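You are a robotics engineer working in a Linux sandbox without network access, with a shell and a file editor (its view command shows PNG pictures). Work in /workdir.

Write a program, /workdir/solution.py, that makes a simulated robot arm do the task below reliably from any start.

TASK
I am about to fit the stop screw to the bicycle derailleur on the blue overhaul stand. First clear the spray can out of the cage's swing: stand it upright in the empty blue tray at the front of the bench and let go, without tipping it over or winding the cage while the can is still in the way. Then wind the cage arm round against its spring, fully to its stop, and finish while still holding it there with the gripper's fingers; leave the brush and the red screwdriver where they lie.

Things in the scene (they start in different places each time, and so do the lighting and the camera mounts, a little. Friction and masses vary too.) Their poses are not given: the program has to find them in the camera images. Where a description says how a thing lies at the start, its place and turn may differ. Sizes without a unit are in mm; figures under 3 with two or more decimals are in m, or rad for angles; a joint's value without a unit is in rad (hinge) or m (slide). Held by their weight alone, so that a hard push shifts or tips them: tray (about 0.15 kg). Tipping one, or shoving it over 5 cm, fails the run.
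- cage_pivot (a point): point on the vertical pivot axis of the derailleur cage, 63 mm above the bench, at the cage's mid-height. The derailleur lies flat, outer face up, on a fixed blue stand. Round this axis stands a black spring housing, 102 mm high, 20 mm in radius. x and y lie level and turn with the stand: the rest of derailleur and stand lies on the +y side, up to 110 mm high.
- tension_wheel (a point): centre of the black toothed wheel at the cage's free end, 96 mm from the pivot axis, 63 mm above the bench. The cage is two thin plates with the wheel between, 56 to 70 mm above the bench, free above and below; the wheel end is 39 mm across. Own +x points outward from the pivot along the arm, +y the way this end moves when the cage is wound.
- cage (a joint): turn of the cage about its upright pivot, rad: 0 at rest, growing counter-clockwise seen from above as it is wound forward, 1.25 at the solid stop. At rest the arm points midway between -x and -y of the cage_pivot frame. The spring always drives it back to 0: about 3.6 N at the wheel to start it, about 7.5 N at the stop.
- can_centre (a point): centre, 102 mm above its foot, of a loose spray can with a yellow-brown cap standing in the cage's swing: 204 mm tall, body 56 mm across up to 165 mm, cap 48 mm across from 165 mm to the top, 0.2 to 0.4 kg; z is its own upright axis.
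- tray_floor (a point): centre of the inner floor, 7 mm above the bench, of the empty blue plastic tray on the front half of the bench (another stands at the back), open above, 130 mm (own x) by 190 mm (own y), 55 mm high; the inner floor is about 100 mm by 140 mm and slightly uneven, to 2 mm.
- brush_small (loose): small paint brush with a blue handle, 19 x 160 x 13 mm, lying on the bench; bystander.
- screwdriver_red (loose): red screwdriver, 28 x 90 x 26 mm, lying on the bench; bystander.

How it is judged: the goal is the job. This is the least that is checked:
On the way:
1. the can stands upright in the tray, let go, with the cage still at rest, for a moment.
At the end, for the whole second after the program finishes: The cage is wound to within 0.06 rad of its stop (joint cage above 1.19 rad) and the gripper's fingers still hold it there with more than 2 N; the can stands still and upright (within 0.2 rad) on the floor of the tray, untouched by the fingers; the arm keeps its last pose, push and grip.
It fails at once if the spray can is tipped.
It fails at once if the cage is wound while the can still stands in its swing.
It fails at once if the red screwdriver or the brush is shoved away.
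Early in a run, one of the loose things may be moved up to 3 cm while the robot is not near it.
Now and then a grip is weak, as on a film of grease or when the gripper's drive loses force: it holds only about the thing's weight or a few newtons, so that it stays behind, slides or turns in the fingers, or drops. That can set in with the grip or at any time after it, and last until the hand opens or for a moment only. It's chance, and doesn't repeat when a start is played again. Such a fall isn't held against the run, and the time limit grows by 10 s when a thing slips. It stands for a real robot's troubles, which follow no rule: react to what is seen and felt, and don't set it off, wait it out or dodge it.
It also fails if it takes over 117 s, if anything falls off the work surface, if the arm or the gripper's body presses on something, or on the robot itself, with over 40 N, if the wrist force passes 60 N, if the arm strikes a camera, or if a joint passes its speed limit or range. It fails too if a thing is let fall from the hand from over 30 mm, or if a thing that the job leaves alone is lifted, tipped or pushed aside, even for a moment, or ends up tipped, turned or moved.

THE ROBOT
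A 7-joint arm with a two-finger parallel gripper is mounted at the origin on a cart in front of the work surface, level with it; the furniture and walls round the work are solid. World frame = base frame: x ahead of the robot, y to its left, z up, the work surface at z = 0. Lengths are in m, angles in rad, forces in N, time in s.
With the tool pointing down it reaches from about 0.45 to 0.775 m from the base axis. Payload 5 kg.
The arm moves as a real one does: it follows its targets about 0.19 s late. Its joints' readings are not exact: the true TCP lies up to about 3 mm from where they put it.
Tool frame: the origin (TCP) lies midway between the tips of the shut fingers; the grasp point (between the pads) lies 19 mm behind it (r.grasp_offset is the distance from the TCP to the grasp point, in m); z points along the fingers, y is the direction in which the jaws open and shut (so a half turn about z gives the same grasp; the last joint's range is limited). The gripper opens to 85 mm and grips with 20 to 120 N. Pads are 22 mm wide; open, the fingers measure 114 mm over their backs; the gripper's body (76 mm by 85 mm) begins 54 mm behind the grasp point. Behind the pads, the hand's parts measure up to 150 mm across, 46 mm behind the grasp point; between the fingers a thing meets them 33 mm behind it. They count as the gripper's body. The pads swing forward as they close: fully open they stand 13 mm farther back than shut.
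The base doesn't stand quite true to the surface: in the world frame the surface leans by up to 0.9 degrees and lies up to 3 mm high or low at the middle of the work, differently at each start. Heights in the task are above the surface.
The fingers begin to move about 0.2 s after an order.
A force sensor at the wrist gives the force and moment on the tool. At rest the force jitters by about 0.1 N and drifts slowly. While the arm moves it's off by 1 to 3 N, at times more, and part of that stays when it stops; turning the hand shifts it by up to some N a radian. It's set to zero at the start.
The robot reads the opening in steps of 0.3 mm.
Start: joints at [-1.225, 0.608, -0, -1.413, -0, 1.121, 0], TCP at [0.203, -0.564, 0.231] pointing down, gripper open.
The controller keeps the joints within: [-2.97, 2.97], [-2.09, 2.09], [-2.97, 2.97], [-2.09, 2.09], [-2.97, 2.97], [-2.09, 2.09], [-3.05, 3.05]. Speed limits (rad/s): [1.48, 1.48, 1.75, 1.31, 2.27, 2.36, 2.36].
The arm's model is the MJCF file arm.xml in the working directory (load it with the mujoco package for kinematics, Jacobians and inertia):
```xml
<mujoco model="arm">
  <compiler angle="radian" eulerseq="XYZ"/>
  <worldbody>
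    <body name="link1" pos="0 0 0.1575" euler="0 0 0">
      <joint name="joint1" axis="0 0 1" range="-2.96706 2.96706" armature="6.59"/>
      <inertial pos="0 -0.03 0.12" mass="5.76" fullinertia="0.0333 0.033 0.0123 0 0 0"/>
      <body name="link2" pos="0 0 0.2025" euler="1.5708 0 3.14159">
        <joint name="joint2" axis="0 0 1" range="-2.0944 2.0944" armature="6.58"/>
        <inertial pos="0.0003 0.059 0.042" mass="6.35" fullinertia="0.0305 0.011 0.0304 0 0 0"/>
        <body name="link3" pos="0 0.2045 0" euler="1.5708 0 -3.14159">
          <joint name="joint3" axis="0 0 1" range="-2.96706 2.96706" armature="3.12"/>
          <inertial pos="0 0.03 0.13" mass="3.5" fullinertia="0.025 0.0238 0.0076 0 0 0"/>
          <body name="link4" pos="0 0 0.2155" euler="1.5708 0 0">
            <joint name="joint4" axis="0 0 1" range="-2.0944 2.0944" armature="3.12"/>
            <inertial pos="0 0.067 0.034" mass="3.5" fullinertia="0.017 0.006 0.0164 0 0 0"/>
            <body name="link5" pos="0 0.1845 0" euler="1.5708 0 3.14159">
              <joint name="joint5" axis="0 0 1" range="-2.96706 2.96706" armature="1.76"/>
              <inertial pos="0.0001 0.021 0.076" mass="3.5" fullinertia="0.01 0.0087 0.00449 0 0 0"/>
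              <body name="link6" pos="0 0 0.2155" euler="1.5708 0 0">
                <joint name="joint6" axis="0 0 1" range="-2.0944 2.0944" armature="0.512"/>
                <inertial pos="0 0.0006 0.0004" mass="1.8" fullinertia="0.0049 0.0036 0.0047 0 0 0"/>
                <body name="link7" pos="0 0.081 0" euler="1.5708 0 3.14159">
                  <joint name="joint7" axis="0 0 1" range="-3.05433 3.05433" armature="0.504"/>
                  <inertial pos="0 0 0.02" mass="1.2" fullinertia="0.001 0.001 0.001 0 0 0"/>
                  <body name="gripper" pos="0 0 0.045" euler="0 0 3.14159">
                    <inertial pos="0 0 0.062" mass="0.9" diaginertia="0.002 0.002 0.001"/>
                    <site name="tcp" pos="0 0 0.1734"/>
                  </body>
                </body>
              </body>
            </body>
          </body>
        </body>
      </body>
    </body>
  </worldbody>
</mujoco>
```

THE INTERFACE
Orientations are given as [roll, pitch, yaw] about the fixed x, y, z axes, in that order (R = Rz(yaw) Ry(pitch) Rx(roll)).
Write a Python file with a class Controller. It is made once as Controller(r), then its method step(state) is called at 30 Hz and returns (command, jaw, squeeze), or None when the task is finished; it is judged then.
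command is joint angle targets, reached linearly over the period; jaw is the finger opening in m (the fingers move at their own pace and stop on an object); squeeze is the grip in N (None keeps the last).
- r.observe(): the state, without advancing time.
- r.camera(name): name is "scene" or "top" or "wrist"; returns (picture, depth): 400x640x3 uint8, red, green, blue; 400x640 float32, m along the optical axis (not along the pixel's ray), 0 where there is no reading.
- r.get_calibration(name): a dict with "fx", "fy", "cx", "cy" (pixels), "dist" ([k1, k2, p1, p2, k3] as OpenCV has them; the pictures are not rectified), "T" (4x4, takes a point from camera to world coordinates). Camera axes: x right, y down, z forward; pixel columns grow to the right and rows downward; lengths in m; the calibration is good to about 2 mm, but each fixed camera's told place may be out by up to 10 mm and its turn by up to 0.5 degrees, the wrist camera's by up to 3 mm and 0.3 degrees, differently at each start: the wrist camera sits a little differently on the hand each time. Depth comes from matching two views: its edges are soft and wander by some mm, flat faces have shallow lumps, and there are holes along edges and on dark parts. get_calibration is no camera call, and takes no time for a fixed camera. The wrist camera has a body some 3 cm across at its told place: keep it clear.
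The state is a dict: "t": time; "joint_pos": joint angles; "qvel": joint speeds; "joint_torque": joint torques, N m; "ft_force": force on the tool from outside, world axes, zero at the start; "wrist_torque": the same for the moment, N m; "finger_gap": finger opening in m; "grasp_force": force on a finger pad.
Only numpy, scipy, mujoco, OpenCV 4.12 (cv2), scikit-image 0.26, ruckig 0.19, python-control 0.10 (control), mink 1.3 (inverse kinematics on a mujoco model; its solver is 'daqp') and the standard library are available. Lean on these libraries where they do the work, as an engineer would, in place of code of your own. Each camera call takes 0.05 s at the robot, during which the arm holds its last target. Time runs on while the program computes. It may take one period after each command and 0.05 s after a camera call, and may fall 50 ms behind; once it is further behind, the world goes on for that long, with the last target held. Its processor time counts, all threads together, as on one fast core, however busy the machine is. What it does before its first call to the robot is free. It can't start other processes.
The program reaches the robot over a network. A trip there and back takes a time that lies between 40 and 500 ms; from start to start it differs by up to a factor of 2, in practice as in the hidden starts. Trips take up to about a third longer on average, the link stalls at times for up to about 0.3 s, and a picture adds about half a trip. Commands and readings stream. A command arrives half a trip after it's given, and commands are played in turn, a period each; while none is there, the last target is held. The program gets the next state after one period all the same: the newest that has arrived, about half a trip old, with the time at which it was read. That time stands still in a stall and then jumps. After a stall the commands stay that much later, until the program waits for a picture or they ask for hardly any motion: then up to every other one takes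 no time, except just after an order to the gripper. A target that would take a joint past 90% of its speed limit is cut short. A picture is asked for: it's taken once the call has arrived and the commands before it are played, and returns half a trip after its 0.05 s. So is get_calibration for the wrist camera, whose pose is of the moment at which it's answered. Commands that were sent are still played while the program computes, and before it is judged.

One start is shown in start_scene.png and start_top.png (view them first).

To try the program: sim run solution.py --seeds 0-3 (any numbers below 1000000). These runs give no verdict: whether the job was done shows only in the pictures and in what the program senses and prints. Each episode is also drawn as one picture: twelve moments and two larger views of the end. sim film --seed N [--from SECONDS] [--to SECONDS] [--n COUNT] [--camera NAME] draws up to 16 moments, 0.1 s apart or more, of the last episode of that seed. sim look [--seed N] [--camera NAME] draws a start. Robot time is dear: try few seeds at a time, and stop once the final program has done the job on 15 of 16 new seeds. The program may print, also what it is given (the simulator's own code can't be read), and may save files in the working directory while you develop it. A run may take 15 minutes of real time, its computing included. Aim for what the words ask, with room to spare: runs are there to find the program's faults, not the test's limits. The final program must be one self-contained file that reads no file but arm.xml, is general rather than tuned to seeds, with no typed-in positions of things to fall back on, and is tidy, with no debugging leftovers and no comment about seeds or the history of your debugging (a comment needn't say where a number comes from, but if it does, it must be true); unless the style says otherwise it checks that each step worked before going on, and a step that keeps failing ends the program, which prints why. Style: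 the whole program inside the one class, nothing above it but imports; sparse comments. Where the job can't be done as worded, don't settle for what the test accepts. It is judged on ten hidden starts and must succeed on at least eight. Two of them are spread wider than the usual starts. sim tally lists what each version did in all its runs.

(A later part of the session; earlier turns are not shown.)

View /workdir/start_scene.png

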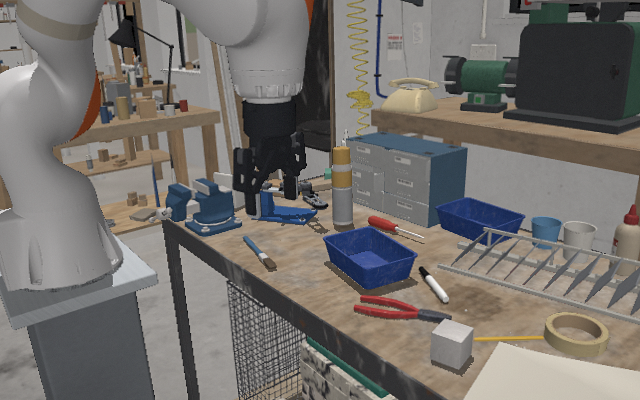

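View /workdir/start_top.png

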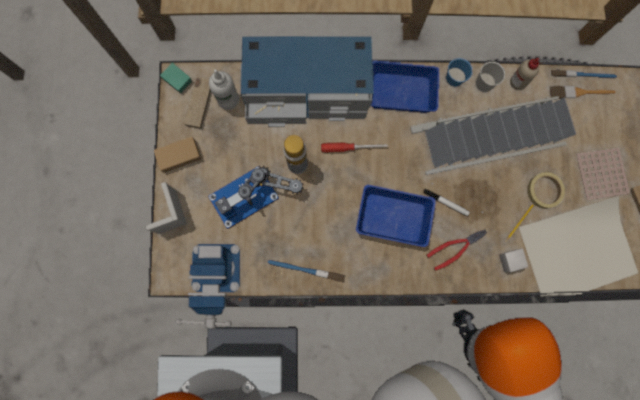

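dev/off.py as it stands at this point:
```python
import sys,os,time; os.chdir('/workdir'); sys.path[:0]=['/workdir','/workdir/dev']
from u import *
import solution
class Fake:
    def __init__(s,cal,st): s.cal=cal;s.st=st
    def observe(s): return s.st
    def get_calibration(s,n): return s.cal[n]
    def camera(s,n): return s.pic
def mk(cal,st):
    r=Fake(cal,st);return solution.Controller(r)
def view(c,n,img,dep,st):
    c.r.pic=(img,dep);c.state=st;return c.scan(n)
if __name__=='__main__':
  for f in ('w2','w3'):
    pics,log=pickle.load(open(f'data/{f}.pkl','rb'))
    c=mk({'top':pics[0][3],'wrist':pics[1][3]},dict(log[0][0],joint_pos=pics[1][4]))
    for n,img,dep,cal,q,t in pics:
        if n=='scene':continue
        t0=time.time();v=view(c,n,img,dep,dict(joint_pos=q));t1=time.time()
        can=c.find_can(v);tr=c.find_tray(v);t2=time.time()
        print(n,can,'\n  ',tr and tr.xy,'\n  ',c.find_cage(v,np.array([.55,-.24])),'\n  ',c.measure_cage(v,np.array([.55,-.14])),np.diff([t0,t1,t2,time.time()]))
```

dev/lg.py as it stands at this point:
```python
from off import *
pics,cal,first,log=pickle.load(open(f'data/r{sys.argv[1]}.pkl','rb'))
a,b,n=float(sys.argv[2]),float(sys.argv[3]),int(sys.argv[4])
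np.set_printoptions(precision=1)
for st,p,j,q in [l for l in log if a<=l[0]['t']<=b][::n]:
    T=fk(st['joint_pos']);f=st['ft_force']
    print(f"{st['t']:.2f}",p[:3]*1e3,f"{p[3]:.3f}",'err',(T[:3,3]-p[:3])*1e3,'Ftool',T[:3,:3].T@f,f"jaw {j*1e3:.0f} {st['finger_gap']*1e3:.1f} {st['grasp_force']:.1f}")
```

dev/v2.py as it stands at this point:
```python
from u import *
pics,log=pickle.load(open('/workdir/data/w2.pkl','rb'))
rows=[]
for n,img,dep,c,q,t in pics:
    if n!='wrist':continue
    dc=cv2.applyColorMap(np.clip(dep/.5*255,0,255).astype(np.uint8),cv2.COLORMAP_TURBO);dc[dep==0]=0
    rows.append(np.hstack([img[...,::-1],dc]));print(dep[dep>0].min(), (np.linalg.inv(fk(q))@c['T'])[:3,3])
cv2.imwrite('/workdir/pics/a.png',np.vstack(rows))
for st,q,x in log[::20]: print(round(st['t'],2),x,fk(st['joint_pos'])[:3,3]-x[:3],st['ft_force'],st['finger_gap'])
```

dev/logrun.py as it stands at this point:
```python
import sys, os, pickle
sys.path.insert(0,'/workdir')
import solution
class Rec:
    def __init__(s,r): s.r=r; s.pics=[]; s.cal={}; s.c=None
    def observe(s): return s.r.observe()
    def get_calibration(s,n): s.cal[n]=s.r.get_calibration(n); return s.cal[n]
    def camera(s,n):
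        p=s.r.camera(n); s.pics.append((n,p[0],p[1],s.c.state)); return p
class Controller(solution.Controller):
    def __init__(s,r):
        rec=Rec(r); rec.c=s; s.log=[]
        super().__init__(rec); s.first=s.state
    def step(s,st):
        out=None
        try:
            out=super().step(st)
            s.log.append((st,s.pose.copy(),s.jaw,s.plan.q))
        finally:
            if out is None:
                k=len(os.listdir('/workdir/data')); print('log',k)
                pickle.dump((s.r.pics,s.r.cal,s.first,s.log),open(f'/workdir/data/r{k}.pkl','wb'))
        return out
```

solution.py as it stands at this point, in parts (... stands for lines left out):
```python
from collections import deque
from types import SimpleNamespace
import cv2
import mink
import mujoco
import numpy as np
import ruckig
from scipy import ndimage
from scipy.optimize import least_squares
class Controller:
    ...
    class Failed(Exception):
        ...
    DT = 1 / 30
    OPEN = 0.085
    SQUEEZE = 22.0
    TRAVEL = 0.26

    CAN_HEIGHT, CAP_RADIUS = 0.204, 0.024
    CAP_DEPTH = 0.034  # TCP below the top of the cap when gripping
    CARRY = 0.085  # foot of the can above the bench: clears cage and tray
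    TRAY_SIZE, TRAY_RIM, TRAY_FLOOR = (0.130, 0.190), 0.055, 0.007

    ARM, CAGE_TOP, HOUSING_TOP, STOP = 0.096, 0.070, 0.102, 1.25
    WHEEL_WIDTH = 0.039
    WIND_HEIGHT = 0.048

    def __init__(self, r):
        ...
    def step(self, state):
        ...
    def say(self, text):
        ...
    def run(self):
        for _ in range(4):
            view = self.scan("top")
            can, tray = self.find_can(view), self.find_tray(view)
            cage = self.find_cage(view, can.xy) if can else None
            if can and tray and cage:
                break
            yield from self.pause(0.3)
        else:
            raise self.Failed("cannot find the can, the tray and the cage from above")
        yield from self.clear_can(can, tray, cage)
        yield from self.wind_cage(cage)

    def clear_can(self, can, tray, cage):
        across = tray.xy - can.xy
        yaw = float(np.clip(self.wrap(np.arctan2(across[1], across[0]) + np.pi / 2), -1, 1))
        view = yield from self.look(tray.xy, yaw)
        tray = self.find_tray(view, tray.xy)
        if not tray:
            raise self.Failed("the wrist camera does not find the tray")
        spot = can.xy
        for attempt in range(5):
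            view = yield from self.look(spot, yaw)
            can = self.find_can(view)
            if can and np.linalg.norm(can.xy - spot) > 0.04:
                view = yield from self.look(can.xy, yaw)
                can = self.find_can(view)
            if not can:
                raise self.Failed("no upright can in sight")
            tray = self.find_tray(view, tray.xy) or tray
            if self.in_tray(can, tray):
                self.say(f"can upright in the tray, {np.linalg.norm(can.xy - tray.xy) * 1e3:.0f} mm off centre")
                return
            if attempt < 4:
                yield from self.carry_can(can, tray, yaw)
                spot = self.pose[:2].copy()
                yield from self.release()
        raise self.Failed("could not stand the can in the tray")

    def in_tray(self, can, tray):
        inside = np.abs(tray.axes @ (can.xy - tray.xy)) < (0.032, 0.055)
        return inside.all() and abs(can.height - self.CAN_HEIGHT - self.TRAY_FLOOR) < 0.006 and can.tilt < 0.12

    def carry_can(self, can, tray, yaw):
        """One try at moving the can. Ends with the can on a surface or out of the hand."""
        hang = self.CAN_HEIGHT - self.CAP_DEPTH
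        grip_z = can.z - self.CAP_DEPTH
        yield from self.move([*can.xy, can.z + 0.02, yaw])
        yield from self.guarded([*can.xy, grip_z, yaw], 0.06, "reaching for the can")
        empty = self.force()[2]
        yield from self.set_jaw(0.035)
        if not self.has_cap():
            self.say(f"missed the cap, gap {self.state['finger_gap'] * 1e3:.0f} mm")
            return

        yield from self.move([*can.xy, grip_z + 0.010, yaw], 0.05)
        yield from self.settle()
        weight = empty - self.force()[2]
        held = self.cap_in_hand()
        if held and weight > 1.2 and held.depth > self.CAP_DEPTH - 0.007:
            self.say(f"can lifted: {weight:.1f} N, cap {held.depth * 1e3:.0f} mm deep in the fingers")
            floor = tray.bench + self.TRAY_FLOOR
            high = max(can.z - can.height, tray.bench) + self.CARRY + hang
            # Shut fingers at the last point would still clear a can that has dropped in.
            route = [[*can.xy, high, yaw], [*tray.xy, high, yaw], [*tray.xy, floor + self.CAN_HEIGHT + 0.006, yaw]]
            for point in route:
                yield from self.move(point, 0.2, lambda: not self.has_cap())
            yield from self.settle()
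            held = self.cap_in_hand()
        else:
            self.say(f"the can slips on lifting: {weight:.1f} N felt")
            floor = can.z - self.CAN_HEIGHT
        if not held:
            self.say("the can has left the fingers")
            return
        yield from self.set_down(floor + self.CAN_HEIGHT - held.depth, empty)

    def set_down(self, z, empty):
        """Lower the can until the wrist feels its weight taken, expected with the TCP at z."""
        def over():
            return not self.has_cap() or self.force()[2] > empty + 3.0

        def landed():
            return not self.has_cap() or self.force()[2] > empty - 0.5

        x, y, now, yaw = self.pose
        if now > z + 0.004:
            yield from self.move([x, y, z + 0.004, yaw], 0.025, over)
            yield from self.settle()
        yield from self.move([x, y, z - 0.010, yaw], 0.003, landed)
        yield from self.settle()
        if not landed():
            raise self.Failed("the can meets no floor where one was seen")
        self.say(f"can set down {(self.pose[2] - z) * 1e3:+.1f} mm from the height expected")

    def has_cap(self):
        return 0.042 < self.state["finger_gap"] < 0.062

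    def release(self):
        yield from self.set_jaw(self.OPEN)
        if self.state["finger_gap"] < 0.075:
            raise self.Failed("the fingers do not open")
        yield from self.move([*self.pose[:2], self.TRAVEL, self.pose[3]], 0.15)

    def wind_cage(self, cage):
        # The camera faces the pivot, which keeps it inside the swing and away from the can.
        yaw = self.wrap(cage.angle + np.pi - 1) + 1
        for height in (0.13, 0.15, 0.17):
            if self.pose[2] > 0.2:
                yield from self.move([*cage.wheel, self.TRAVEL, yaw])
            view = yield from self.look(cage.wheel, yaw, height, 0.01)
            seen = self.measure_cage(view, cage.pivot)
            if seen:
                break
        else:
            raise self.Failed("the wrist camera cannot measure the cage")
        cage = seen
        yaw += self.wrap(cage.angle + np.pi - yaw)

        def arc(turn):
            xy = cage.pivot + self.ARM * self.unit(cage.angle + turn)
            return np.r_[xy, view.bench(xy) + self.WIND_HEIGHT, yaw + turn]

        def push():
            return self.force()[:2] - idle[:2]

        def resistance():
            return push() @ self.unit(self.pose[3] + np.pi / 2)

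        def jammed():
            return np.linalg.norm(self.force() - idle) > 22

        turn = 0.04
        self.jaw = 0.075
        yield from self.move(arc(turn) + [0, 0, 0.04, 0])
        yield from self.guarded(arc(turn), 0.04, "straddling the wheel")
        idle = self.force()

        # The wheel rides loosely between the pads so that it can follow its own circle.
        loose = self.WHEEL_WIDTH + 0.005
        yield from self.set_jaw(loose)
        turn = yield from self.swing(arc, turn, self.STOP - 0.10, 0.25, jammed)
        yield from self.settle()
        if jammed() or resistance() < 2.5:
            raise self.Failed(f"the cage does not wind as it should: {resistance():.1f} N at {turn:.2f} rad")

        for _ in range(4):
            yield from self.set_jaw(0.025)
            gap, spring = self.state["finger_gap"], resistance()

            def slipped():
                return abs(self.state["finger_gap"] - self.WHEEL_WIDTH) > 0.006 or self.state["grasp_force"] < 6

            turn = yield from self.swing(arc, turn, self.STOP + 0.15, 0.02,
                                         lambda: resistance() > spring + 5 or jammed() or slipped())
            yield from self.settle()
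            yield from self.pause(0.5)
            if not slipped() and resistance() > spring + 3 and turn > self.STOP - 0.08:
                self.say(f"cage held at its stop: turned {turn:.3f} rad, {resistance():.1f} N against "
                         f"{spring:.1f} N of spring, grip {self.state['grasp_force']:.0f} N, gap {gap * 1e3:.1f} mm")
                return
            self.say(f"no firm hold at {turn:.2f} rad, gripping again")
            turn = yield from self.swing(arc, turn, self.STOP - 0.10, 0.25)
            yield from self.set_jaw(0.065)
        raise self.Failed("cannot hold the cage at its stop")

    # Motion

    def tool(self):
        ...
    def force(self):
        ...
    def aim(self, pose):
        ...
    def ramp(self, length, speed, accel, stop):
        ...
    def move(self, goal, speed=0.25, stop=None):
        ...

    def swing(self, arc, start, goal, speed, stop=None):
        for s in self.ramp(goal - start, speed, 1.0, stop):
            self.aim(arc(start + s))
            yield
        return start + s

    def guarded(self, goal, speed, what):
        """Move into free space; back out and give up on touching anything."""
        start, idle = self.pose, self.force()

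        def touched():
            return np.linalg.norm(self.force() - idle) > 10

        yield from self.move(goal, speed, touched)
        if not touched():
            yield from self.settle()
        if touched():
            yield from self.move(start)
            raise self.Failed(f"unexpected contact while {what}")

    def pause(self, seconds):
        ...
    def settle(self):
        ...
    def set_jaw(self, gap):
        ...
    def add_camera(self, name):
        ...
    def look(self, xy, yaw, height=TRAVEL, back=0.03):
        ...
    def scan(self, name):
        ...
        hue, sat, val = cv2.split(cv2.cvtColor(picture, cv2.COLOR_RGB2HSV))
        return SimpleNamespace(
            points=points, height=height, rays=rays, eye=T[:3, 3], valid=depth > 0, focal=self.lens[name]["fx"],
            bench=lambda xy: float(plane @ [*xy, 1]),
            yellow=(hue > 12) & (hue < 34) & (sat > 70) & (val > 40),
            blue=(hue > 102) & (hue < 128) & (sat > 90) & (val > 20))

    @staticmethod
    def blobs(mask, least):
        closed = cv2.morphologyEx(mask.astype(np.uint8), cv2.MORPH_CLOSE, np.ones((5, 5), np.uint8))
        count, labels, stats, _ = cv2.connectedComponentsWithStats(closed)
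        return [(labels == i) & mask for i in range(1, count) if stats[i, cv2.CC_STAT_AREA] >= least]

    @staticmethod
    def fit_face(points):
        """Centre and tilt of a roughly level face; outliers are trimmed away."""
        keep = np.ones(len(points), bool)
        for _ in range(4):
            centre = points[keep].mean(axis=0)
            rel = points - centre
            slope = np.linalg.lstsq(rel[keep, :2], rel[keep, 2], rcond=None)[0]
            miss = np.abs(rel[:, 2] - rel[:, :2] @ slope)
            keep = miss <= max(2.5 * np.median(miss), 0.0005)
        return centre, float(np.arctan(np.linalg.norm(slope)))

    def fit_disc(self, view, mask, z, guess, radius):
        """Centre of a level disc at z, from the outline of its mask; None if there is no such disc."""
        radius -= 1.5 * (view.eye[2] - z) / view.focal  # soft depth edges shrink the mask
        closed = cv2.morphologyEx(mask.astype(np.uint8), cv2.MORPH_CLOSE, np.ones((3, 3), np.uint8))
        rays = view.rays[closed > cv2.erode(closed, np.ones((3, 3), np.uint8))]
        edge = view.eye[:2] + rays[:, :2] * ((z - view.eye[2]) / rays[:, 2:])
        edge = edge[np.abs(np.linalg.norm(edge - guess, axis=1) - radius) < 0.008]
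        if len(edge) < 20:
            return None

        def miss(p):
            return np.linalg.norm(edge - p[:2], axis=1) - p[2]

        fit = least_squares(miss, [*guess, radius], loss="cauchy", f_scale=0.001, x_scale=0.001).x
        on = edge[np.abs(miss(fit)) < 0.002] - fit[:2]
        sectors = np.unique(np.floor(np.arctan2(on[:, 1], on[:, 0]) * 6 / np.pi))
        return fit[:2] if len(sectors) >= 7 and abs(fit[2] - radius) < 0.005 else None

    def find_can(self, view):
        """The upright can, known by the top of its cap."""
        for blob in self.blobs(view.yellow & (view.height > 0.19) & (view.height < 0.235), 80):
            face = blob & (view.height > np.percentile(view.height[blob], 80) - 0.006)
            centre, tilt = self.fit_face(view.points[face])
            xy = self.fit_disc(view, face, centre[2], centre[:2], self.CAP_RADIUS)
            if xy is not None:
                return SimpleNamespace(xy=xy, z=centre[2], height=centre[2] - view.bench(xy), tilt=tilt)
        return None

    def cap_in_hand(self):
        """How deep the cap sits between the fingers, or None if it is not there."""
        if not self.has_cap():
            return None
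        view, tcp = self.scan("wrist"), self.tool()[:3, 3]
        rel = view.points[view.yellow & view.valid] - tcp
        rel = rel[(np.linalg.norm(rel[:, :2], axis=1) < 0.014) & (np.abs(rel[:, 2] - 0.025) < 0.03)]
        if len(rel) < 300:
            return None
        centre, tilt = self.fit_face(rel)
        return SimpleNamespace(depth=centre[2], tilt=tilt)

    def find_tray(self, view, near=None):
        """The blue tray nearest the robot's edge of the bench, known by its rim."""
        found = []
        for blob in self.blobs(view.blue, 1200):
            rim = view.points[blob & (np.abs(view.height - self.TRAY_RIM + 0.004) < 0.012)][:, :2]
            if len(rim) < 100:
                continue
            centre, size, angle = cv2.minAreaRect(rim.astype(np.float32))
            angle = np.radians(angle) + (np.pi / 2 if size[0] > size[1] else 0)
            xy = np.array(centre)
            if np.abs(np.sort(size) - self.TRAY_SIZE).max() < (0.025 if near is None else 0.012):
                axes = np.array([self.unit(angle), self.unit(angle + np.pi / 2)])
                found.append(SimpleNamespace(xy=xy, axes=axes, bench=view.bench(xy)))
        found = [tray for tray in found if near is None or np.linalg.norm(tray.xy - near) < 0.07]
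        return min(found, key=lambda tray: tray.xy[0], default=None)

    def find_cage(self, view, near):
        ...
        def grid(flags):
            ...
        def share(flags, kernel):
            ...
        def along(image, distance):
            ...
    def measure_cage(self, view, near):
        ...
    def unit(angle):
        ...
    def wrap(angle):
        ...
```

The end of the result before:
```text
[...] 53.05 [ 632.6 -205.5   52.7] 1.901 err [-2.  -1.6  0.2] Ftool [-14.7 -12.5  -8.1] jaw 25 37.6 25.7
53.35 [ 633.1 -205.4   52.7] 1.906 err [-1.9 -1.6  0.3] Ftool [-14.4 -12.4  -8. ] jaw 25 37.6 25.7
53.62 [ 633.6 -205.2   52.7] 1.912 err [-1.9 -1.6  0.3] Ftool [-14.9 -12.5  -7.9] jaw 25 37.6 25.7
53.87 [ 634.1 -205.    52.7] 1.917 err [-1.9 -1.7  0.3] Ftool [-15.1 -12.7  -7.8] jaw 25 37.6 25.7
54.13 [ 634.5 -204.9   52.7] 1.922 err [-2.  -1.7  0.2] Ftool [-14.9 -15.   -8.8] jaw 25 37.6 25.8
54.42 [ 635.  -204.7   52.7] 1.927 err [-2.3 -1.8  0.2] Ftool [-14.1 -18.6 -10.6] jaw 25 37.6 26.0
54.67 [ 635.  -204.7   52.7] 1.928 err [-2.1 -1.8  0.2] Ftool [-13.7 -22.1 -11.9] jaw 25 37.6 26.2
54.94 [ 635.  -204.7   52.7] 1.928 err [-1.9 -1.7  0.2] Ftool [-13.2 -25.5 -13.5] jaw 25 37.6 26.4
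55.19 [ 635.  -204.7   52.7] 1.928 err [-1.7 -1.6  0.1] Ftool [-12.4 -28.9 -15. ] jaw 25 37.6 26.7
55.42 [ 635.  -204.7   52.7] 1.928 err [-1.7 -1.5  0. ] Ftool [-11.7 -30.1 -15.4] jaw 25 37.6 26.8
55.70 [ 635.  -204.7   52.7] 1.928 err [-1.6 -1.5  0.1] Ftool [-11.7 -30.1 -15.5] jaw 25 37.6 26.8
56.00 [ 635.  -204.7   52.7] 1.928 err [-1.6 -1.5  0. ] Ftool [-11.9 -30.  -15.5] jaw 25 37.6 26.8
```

```bash
cd /workdir/dev; cat > sheet.py <<'E'
from off import *
pics,cal,first,log=pickle.load(open(f'data/r{sys.argv[1]}.pkl','rb'))
ims=[p[1][...,::-1].copy() for p in pics[1:]]
for im,p in zip(ims,pics[1:]): cv2.putText(im,f"{p[3]['t']:.1f}",(5,20),0,.7,(0,255,0),2)
while len(ims)%3: ims.append(ims[0]*0)
cv2.imwrite('pics/a.png',np.vstack([np.hstack(ims[i:i+3]) for i in range(0,len(ims),3)]))
c=mk(cal,first)
for n,img,dep,st in pics:
    v=view(c,n,img,dep,st);t=c.find_tray(v);print(n,st['t'],t and t.xy,c.find_can(v))
E
python sheet.py 4
```

View /workdir/pics/a.png

```text
top 0.3167 [ 0.5082 -0.4149] namespace(xy=array([ 0.5941, -0.2121]), z=np.float32(0.21255732), height=np.float32(0.20359513), tilt=0.06030167639255524)
wrist 4.1667 [ 0.4996 -0.4139] None
wrist 7.6 [ 0.5013 -0.4378] namespace(xy=array([ 0.59  , -0.2114]), z=np.float32(0.20895694), height=np.float32(0.20382094), tilt=0.01525493711233139)
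wrist 13.9833 [ 0.5041 -0.4202] namespace(xy=array([ 0.5907, -0.213 ]), z=np.float32(0.21856393), height=np.float32(0.21340093), tilt=0.010459722951054573)
wrist 19.15 [ 0.5016 -0.4314] None
wrist 29.4583 [ 0.5028 -0.4314] namespace(xy=array([ 0.5068, -0.4236]), z=np.float32(0.21291785), height=np.float32(0.20948556), tilt=0.05428300425410271)
wrist 34.1083 None None
```

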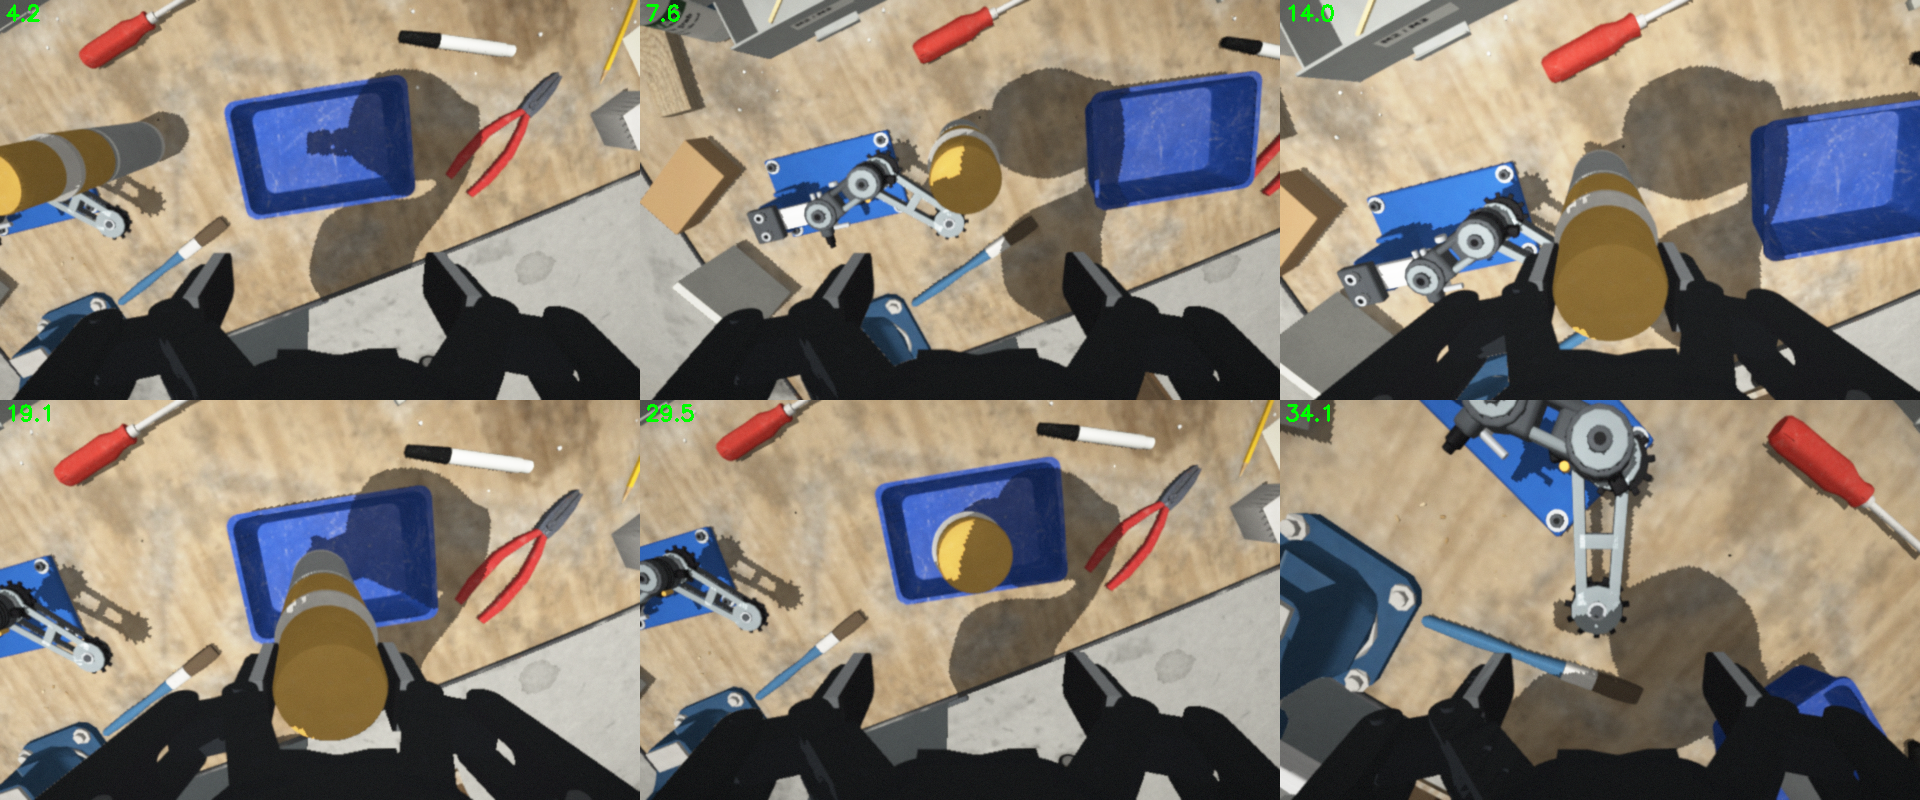

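```bash
cd /workdir; python - <<'E'
s=open('solution.py').read()
def rep(a,b,new):
    global s
    i=s.index(a);j=s.index(b,i);s=s[:i]+new+s[j:]
def sub(a,b):
    global s
    assert s.count(a)==1,a
    s=s.replace(a,b)
sub("CARRY = 0.085","CARRY = 0.080")
rep("    def clear_can(","    def in_tray(",'''    def clear_can(self, can, tray):
        across = tray.xy - can.xy
        yaw = float(np.clip(self.wrap(np.arctan2(across[1], across[0]) + np.pi / 2), -1, 1))
        view = yield from self.look(tray.xy, yaw)
        tray = self.find_tray(view, tray.xy)
        if not tray:
            raise self.Failed("the wrist camera does not find the tray")
        spots = [can.xy]
        for tries_left in (4, 3, 2, 1, 0):
            view, can = yield from self.seek_can(spots, yaw)
            tray = self.find_tray(view, tray.xy) or tray
            if self.in_tray(can, tray):
                self.say(f"can upright in the tray, {np.linalg.norm(can.xy - tray.xy) * 1e3:.0f} mm off centre")
                return
            if tries_left:
                yield from self.carry_can(can, tray, yaw)
                yield from self.release()
                spots = [self.pose[:2], can.xy, tray.xy]
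        raise self.Failed("could not stand the can in the tray")

    def seek_can(self, spots, yaw):
        for spot in spots:
            view = yield from self.look(spot, yaw)
            can = self.find_can(view)
            if can and np.linalg.norm(can.xy - spot) > 0.04:
                view = yield from self.look(can.xy, yaw)
                can = self.find_can(view)
            can = can or self.find_can(view := self.scan("wrist"))
            if can:
                return view, can
        raise self.Failed("no upright can in sight")

''')
sub("self.clear_can(can, tray, cage)","self.clear_can(can, tray)")
rep("    def carry_can(","    def release(",'''    def carry_can(self, can, tray, yaw):
        """One try at moving the can. Ends with the can on a surface or out of the hand."""
        grip_z = can.z - self.CAP_DEPTH
        yield from self.move([*can.xy, can.z + 0.02, yaw])
        yield from self.guarded([*can.xy, grip_z, yaw], 0.06, "reaching for the can")
        empty = self.force()[2]
        yield from self.set_jaw(0.035)
        if self.lost():
            self.say(f"missed the cap, gap {self.state['finger_gap'] * 1e3:.0f} mm")
            return

        yield from self.move([*can.xy, grip_z + 0.010, yaw], 0.05)
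        yield from self.settle()
        depth = self.cap_depth(self.scan("wrist"))
        if not depth or depth < self.CAP_DEPTH - 0.004 or self.state["grasp_force"] < self.SQUEEZE / 2:
            self.say(f"weak grip on lifting: {self.state['grasp_force']:.0f} N, cap {depth * 1e3:.0f} mm deep")
            if depth:
                yield from self.set_down(can.z - depth, empty)
            return
        self.say(f"can lifted, {empty - self.force()[2]:.1f} N, cap {depth * 1e3:.0f} mm deep")

        high = max(can.z - can.height, tray.bench) + self.CARRY + self.CAN_HEIGHT - depth
        yield from self.move([*can.xy, high, yaw], stop=self.lost)
        yield from self.move([*tray.xy, high, yaw], stop=self.lost)
        yield from self.settle()
        if not self.lost():
            tray = self.find_tray(self.scan("wrist"), tray.xy) or tray
            top = tray.bench + self.TRAY_FLOOR + self.CAN_HEIGHT
            yield from self.move([*tray.xy, high, yaw], 0.1, self.lost)
            yield from self.move([*tray.xy, top + 0.003, yaw], 0.1, self.lost)
            yield from self.settle()
            # Here the fingers would come down on top of a can that has just dropped in.
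            yield from self.lower(top - 0.007, 0.0022, self.lost)
            yield from self.settle()
            depth = self.cap_depth(self.scan("wrist"))
            if depth:
                yield from self.set_down(top - depth, empty)
                return
        self.say("the can has left the fingers")

    def set_down(self, z, empty):
        """Lower the can until it stands, which is expected with the TCP at z."""
        def landed():
            return self.lost() or self.force()[2] > empty + 1.0

        if self.pose[2] > z + 0.003:
            yield from self.move([*self.pose[:2], z + 0.003, self.pose[3]], 0.05, self.lost)
            yield from self.settle()
        hanging = self.pose[2] - z
        yield from self.lower(z - 0.007, 0.0007, landed)
        if not landed():
            yield from self.settle()
            if self.pose[2] + self.cap_depth(self.scan("wrist")) < z + self.CAP_DEPTH * 0:
                raise self.Failed("the can meets no floor where one was seen")
        self.say(f"can set down {(self.pose[2] - z) * 1e3:+.1f} mm from the height expected")

    def lost(self):
        return not 0.042 < self.state["finger_gap"] < 0.062

''')
rep("    def set_down(","    def lost(",'''    def set_down(self, top, depth, empty):
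        """Lower the can until it stands, which should be with its cap at the height top."""
        def landed():
            return self.lost() or self.force()[2] > empty + 1.0

        z = top - depth
        if self.pose[2] > z + 0.003:
            yield from self.move([*self.pose[:2], z + 0.003, self.pose[3]], 0.05, self.lost)
            yield from self.settle()
        yield from self.lower(z - 0.007, 0.0007, landed)
        if not landed():
            # A weak grip passes on little force, but the floor then pushes the cap into the hand.
            yield from self.settle()
            if self.cap_depth(self.scan("wrist")) < depth + 0.002 and not landed():
                raise self.Failed("the can meets no floor where one was seen")
        self.say(f"can set down {(self.pose[2] - z) * 1e3:+.1f} mm from the height expected")

''')
sub("self.set_down(can.z - depth, empty)","self.set_down(can.z, depth, empty)")
sub("self.set_down(top - depth, empty)","self.set_down(top, depth, empty)")
rep("    def wind_cage(","    # Motion",'''    def wind_cage(self, cage):
        # The camera faces the pivot, which keeps it inside the swing and away from the can.
        yaw = self.wrap(cage.angle + np.pi - 1) + 1
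        yield from self.move([*cage.wheel, self.TRAVEL, yaw])
        for height in (0.135, 0.15, 0.18):
            view = yield from self.look(cage.wheel, yaw, height, -0.01)
            seen = self.measure_cage(view, cage.pivot)
            if seen:
                break
        else:
            raise self.Failed("the wrist camera cannot measure the cage")
        cage = seen
        yaw += self.wrap(cage.angle + np.pi - yaw)

        def arc(distance):
            turn = distance / self.ARM
            xy = cage.pivot + self.ARM * self.unit(cage.angle + turn)
            return np.r_[xy, view.bench(xy) + self.WIND_HEIGHT, yaw + turn]

        def resistance():
            return (self.force() - idle)[:2] @ self.unit(self.pose[3] + np.pi / 2)

        def jammed():
            return np.linalg.norm(self.force() - idle) > 30

        def slipped():
            return abs(self.state["finger_gap"] - self.WHEEL_WIDTH) > 0.005 or self.state["grasp_force"] < self.SQUEEZE / 2

        at, stop = 0.003, self.STOP * self.ARM
        self.jaw = 0.075
        yield from self.move(arc(at) + [0, 0, 0.04, 0])
        yield from self.guarded(arc(at), 0.04, "straddling the wheel")
        idle = self.force()

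        # The wheel rides loosely between the pads so that it can follow its own circle.
        yield from self.set_jaw(self.WHEEL_WIDTH + 0.005)
        for _ in range(4):
            at = yield from self.follow(arc, at, stop - 0.009, 0.03, jammed)
            yield from self.settle()
            if jammed():
                raise self.Failed(f"the cage jams at {at / self.ARM:.2f} rad")
            yield from self.set_jaw(0.025)
            spring = resistance()
            at = yield from self.creep(arc, at, stop + 0.015, 0.0011,
                                       lambda: resistance() > spring + 5 or jammed() or slipped())
            yield from self.settle()
            yield from self.pause(0.3)
            if not slipped() and resistance() > spring + 3 and at > stop - 0.007:
                self.say(f"cage held at its stop: hand turned {at / self.ARM:.3f} rad, pushing {resistance():.1f} N "
                         f"of which {spring:.1f} N is spring, grip {self.state['grasp_force']:.0f} N")
                return
            self.say(f"no firm hold at the stop (turn {at / self.ARM:.2f} rad, gap {self.state['finger_gap'] * 1e3:.0f} mm, "
                     f"grip {self.state['grasp_force']:.0f} N)")
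            at = yield from self.follow(arc, at, stop - 0.009, 0.03)
            yield from self.set_jaw(self.OPEN)
            yield from self.set_jaw(self.WHEEL_WIDTH + 0.005)
        raise self.Failed("cannot hold the cage at its stop")

''')
rep("    def ramp(","    def guarded(",'''    def follow(self, path, start, goal, speed, stop=None):
        """Jerk-limited travel along path(distance); brakes once stop() is true. Returns the distance."""
        otg, now, out = ruckig.Ruckig(1, self.DT), ruckig.InputParameter(1), ruckig.OutputParameter(1)
        now.current_position, now.target_position = [start], [goal]
        now.max_velocity, now.max_acceleration, now.max_jerk = [speed], [0.6], [5.0]
        working = True
        while working:
            if stop and stop():
                now.control_interface = ruckig.ControlInterface.Velocity
            working = otg.update(now, out) == ruckig.Result.Working
            out.pass_to_input(now)
            self.aim(path(out.new_position[0]))
            yield
        return out.new_position[0]

    def creep(self, path, start, goal, lead, stop):
        """Travel with the target at most lead ahead of the readings, so that delay cannot build up force."""
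        origin, at = self.tool()[:3, 3], start
        end = self.state["t"] + 2.0 + (goal - start) / lead
        while at < goal and self.state["t"] < end and not stop():
            reached = start + np.linalg.norm(self.tool()[:3, 3] - origin)
            at = min(np.clip(reached + lead, at, at + 4 * lead * self.DT), goal)
            self.aim(path(at))
            yield
        return at

    def move(self, goal, speed=0.25, stop=None):
        start = self.pose
        delta = np.asarray(goal) - start
        length = max(np.linalg.norm(delta[:3]), 0.25 * abs(delta[3]), 1e-6)
        yield from self.follow(lambda s: start + delta * s / length, 0.0, length, speed, stop)

    def lower(self, z, lead, stop):
        start = self.pose
        yield from self.creep(lambda s: start - [0, 0, s, 0], 0.0, start[2] - z, lead, stop)

''')
rep("    def cap_in_hand(","    def find_tray(",'''    def cap_depth(self, view):
        """How deep the cap sits between the fingers; 0 if it is not there."""
        rel = view.points[view.yellow & view.valid] - self.tool()[:3, 3]
        rel = rel[(np.linalg.norm(rel[:, :2], axis=1) < 0.014) & (rel[:, 2] > 0) & (rel[:, 2] < 0.055)]
        return 0.0 if len(rel) < 300 or self.lost() else float(np.median(rel[:, 2]))

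''')
sub('''            rim = view.points[blob & (np.abs(view.height - self.TRAY_RIM + 0.004) < 0.012)][:, :2]
            if len(rim) < 100:
                continue
''','''            rim = blob & (np.abs(view.height - self.TRAY_RIM + 0.002) < 0.010)
            if rim.sum() < 100:
                continue
            rim = self.project(view, rim, view.bench(view.points[rim][:, :2].mean(axis=0)) + self.TRAY_RIM)
''')
sub("(0.025 if near is None else 0.012)","(0.025 if near is None else 0.015)")
sub('''        rays = view.rays[closed > cv2.erode(closed, np.ones((3, 3), np.uint8))]
        edge = view.eye[:2] + rays[:, :2] * ((z - view.eye[2]) / rays[:, 2:])
''','''        edge = self.project(view, closed > cv2.erode(closed, np.ones((3, 3), np.uint8)), z)
''')
sub('''    @staticmethod
    def blobs(''','''    @staticmethod
    def project(view, mask, z):
        """Where the rays of the masked pixels meet the level z."""
        rays = view.rays[mask]
        return view.eye[:2] + rays[:, :2] * ((z - view.eye[2]) / rays[:, 2:])

    @staticmethod
    def blobs(''')
rep('''    @staticmethod
    def fit_face(''',"    def fit_disc(",'''    @staticmethod
    def fit_face(points):
        """The points on the topmost flat face, and that face's tilt."""
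        face = points[:, 2] > np.percentile(points[:, 2], 80) - 0.003
        for _ in range(4):
            rel = points - points[face].mean(axis=0)
            slope = np.linalg.lstsq(rel[face, :2], rel[face, 2], rcond=None)[0]
            miss = np.abs(rel[:, 2] - rel[:, :2] @ slope)
            face = miss <= max(3 * np.median(miss[face]), 0.001)
        return miss < max(4 * np.median(miss[face]), 0.004), float(np.arctan(np.linalg.norm(slope)))

''')
sub('''            face = blob & (view.height > np.percentile(view.height[blob], 80) - 0.006)
            centre, tilt = self.fit_face(view.points[face])
''','''            face = blob.copy()
            face[blob], tilt = self.fit_face(view.points[blob])
            centre = np.median(view.points[face], axis=0).astype(float)
''')
sub("(view.height > 0.19) & (view.height < 0.235)","(view.height > 0.19) & (view.height < 0.23)")
open('solution.py','w').write(s)
E
cd dev; cat > chk.py <<'E'
from off import *
for k in sys.argv[1:]:
  pics,cal,first,log=pickle.load(open(f'data/r{k}.pkl','rb'))
  c=mk(cal,first)
  orig=cv2.minAreaRect
  def mar(x):
    r=orig(x);sizes.append(np.round(sorted(r[1]),3));return r
  cv2.minAreaRect=mar
  for n,img,dep,st in pics:
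    sizes=[]
    v=view(c,n,img,dep,st);t=c.find_tray(v);can=c.find_can(v)
    print(n,round(st['t'],1),'tray',t and np.r_[t.xy,t.bench],sizes,'can',can and np.r_[can.xy,can.height,can.tilt],'depth',round(c.cap_depth(v),4))
  cv2.minAreaRect=orig
E
python chk.py 4; cd ..; python dev/off.py | grep -E '^(top|wrist)'
```

```text
top 0.3 tray [ 0.5072 -0.4131  0.0074] [array([0.127, 0.175]), array([0.126, 0.185])] can [ 0.5932 -0.2122  0.2028  0.0875] depth 0.0
wrist 4.2 tray [ 0.5013 -0.4135  0.0036] [array([0.129, 0.19 ]), array([0.015, 0.106])] can None depth 0.0
wrist 7.6 tray [ 0.5062 -0.4304  0.0026] [array([0.129, 0.191]), array([0.018, 0.149]), array([0.027, 0.092])] can [ 0.5899 -0.2114  0.2038  0.0159] depth 0.0
wrist 14.0 tray None [array([0.129, 0.157]), array([0.031, 0.174]), array([0.03, 0.06])] can [ 0.5904 -0.2129  0.2133  0.0106] depth 0.034
wrist 19.1 tray [ 0.5045 -0.431   0.0034] [array([0.129, 0.19 ]), array([0.021, 0.095]), array([0.036, 0.109])] can None depth 0.034
wrist 29.5 tray [ 0.5041 -0.4306  0.0034] [array([0.129, 0.189]), array([0.022, 0.131])] can [ 0.5068 -0.4237  0.2095  0.0549] depth 0.0
wrist 34.1 tray None [array([0.06 , 0.112]), array([0.037, 0.106])] can None depth 0.0
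top namespace(xy=array([ 0.5501, -0.2414]), z=np.float64(0.19960236549377441), height=np.float64(0.2022485749628915), tilt=0.09269268810749054) 
wrist namespace(xy=array([ 0.5567, -0.2533]), z=np.float64(0.20486611127853394), height=np.float64(0.20402740610804593), tilt=0.029555093497037888) 
wrist namespace(xy=array([ 0.5595, -0.2505]), z=np.float64(0.2048170566558838), height=np.float64(0.20392956692940584), tilt=0.029230989515781403) 
top None 
wrist namespace(xy=array([ 0.5564, -0.2496]), z=np.float64(0.20465707778930664), height=np.float64(0.20403726075331238), tilt=0.03420142084360123) 
wrist None 
wrist None 
top namespace(xy=array([ 0.5932, -0.2116]), z=np.float64(0.21044039726257324), height=np.float64(0.2012815709769589), tilt=0.06594683229923248) 
wrist namespace(xy=array([ 0.587 , -0.2153]), z=np.float64(0.20947317779064178), height=np.float64(0.2038565010418281), tilt=0.0184333398938179) 
wrist namespace(xy=array([ 0.5897, -0.2122]), z=np.float64(0.2090042233467102), height=np.float64(0.20388743720704616), tilt=0.009242735803127289) 
top None 
wrist namespace(xy=array([ 0.5887, -0.2106]), z=np.float64(0.20844347774982452), height=np.float64(0.20386661419208238), tilt=0.010307028889656067) 
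wrist None 
wrist None
```

```bash
cd /workdir; python - <<'E'
s=open('solution.py').read()
a=s.index("    def seek_can(");b=s.index("    def in_tray(")
s=s[:a]+'''    def seek_can(self, spots, yaw):
        for spot in spots * 2:
            view = yield from self.look(spot, yaw)
            can = self.find_can(view)
            if can and np.linalg.norm(can.xy - spot) > 0.04:
                view = yield from self.look(can.xy, yaw)
                can = self.find_can(view)
            if can:
                return view, can
        raise self.Failed("no upright can in sight")

'''+s[b:]
open('solution.py','w').write(s)
E
sim run dev/logrun.py --seeds 1-4
```

```text
seed 1: ran (54.31 s, 0.2 s of it while the program computed)
  peaks (forces smoothed over 0.04 s; joint_speed as a share of its limit): {'wrist_N': 23.21, 'joint_speed': 0.4}
  printed:
     12.2 s  can lifted, 3.6 N, cap 34 mm deep
     26.7 s  can set down -1.3 mm from the height expected
     30.4 s  can upright in the tray, 9 mm off centre
     52.6 s  cage held at its stop: hand turned 1.286 rad, pushing 22.5 N of which 12.2 N is spring, grip 26 N
    log 6
seed 2: ran (65.13 s, 0.17 s of it while the program computed)
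  peaks (forces smoothed over 0.04 s; joint_speed as a share of its limit): {'wrist_N': 21.44, 'joint_speed': 0.36}
  printed:
     13.8 s  can lifted, 2.8 N, cap 34 mm deep
     32.2 s  can set down -1.7 mm from the height expected
     36.4 s  can upright in the tray, 8 mm off centre
     63.4 s  cage held at its stop: hand turned 1.304 rad, pushing 19.5 N of which 10.1 N is spring, grip 26 N
    log 8
seed 3: ran (61.94 s, 0.17 s of it while the program computed)
  peaks (forces smoothed over 0.04 s; joint_speed as a share of its limit): {'wrist_N': 24.45, 'joint_speed': 0.45}
  printed:
     13.7 s  can lifted, 2.1 N, cap 34 mm deep
     31.4 s  can set down -1.4 mm from the height expected
     35.5 s  can upright in the tray, 7 mm off centre
     60.1 s  cage held at its stop: hand turned 1.280 rad, pushing 18.8 N of which 9.2 N is spring, grip 26 N
    log 7
seed 4: ran (4.96 s, 0.23 s of it while the program computed)
  peaks (forces smoothed over 0.04 s; joint_speed as a share of its limit): {'wrist_N': 2.33, 'joint_speed': 0.41}
  printed:
      3.1 s  stopped: pose [ 0.336 -0.188  0.25  -1.078] is out of reach
    log 5
seed 1 drawn, picture: /workdir/pics/film_9_1.png
seed 2 drawn, picture: /workdir/pics/film_9_2.png
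seed 3 drawn, picture: /workdir/pics/film_9_3.png
seed 4 drawn, picture: /workdir/pics/film_9_4.png
4 run
```

```bash
cd /workdir/dev; python chk.py 5 6 7 8; python - <<'E'
from off import *
pics,cal,first,log=pickle.load(open(f'data/r5.pkl','rb'))
c=mk(cal,first);n,img,dep,st=pics[0];v=view(c,n,img,dep,st)
im=img[...,::-1].copy();m=im.copy();m[v.blue]=(0,255,0);m[v.yellow&(v.height>.19)&(v.height<.23)]=(0,0,255)
cv2.imwrite('pics/a.png',np.hstack([im,m]))
E
```

View /workdir/pics/a.png

```text
top 0.3 tray [ 0.4239 -0.0119 -0.0036] [array([0.126, 0.177]), array([0.125, 0.186]), array([0.117, 0.215])] can [ 0.4735 -0.2278  0.2025  0.082 ] depth 0.0
top 0.2 tray [ 0.4977 -0.4458 -0.0031] [array([0.13 , 0.174]), array([0.127, 0.186])] can [ 0.5497 -0.2402  0.2025  0.0743] depth 0.0
wrist 3.6 tray [ 0.5266 -0.4479  0.0017] [array([0.129, 0.19 ]), array([0.084, 0.1  ])] can [ 0.5563 -0.255   0.204   0.0226] depth 0.0
wrist 6.5 tray [ 0.5281 -0.4477  0.0015] [array([0.129, 0.191]), array([0.013, 0.143]), array([0.017, 0.1  ])] can [ 0.559  -0.2505  0.204   0.0314] depth 0.0
wrist 12.2 tray [ 0.5281 -0.4418  0.0017] [array([0.129, 0.179]), array([0.026, 0.173])] can [ 0.5604 -0.2482  0.2136  0.0399] depth 0.0343
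wrist 15.9 tray [ 0.5266 -0.4479  0.0018] [array([0.128, 0.189]), array([0.06 , 0.091])] can None depth 0.0342
wrist 21.2 tray [ 0.5265 -0.4481  0.0019] [array([0.129, 0.19 ]), array([0.057, 0.063])] can None depth 0.0343
wrist 30.4 tray [ 0.5265 -0.4483  0.0017] [array([0.129, 0.19 ]), array([0.077, 0.1  ])] can [ 0.5348 -0.4501  0.2091  0.0658] depth 0.0
wrist 34.6 tray None [array([0.059, 0.109]), array([0.05 , 0.191])] can None depth 0.0
top 0.3 tray [ 0.5172 -0.4616  0.0011] [array([0.132, 0.184]), array([0.127, 0.186])] can [ 0.5334 -0.2896  0.2021  0.0618] depth 0.0
wrist 4.1 tray [ 0.5381 -0.4459 -0.0006] [array([0.129, 0.191]), array([0.026, 0.084])] can [ 0.5361 -0.2869  0.204   0.0284] depth 0.0
wrist 7.2 tray [ 0.539  -0.4465 -0.0011] [array([0.129, 0.191]), array([0.015, 0.148]), array([0.086, 0.175])] can [ 0.5378 -0.2838  0.2041  0.0222] depth 0.0
wrist 13.7 tray [ 0.5395 -0.4468 -0.0008] [array([0.129, 0.191]), array([0.018, 0.154]), array([0.047, 0.127])] can [ 0.5389 -0.2844  0.2136  0.0216] depth 0.0342
wrist 17.7 tray [ 0.5383 -0.4465 -0.0006] [array([0.129, 0.19 ]), array([0.033, 0.106])] can None depth 0.0341
wrist 24.5 tray [ 0.5385 -0.4463 -0.0006] [array([0.128, 0.19 ]), array([0.031, 0.094])] can None depth 0.0341
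wrist 35.5 tray [ 0.538  -0.4462 -0.0007] [array([0.129, 0.19 ]), array([0.033, 0.1  ])] can [ 0.545  -0.4486  0.2092  0.0357] depth 0.0
wrist 39.8 tray None [array([0.026, 0.087]), array([0.064, 0.198])] can None depth 0.0
top 0.3 tray [ 0.4888 -0.4243  0.0033] [array([0.129, 0.176]), array([0.126, 0.185])] can [ 0.6329 -0.2792  0.2033  0.0837] depth 0.0
wrist 4.1 tray [ 0.4941 -0.4175 -0.0011] [array([0.129, 0.19 ]), array([0.029, 0.118])] can [ 0.6241 -0.2824  0.2035  0.035 ] depth 0.0
wrist 7.3 tray [ 0.4949 -0.4181 -0.0004] [array([0.13, 0.19])] can [ 0.6282 -0.2796  0.2036  0.019 ] depth 0.0
wrist 13.8 tray [ 0.4959 -0.4179 -0.0003] [array([0.131, 0.19 ])] can [ 0.6281 -0.281   0.213   0.0298] depth 0.0339
wrist 18.0 tray [ 0.4944 -0.4173 -0.0011] [array([0.129, 0.189])] can None depth 0.0339
wrist 24.8 tray [ 0.4948 -0.4168 -0.001 ] [array([0.129, 0.19 ])] can None depth 0.0339
wrist 36.4 tray [ 0.4941 -0.4175 -0.0012] [array([0.129, 0.19 ]), array([0.027, 0.108])] can [ 0.501  -0.4218  0.2088  0.0509] depth 0.0
wrist 41.8 tray None [array([0.058, 0.139])] can None depth 0.0
```

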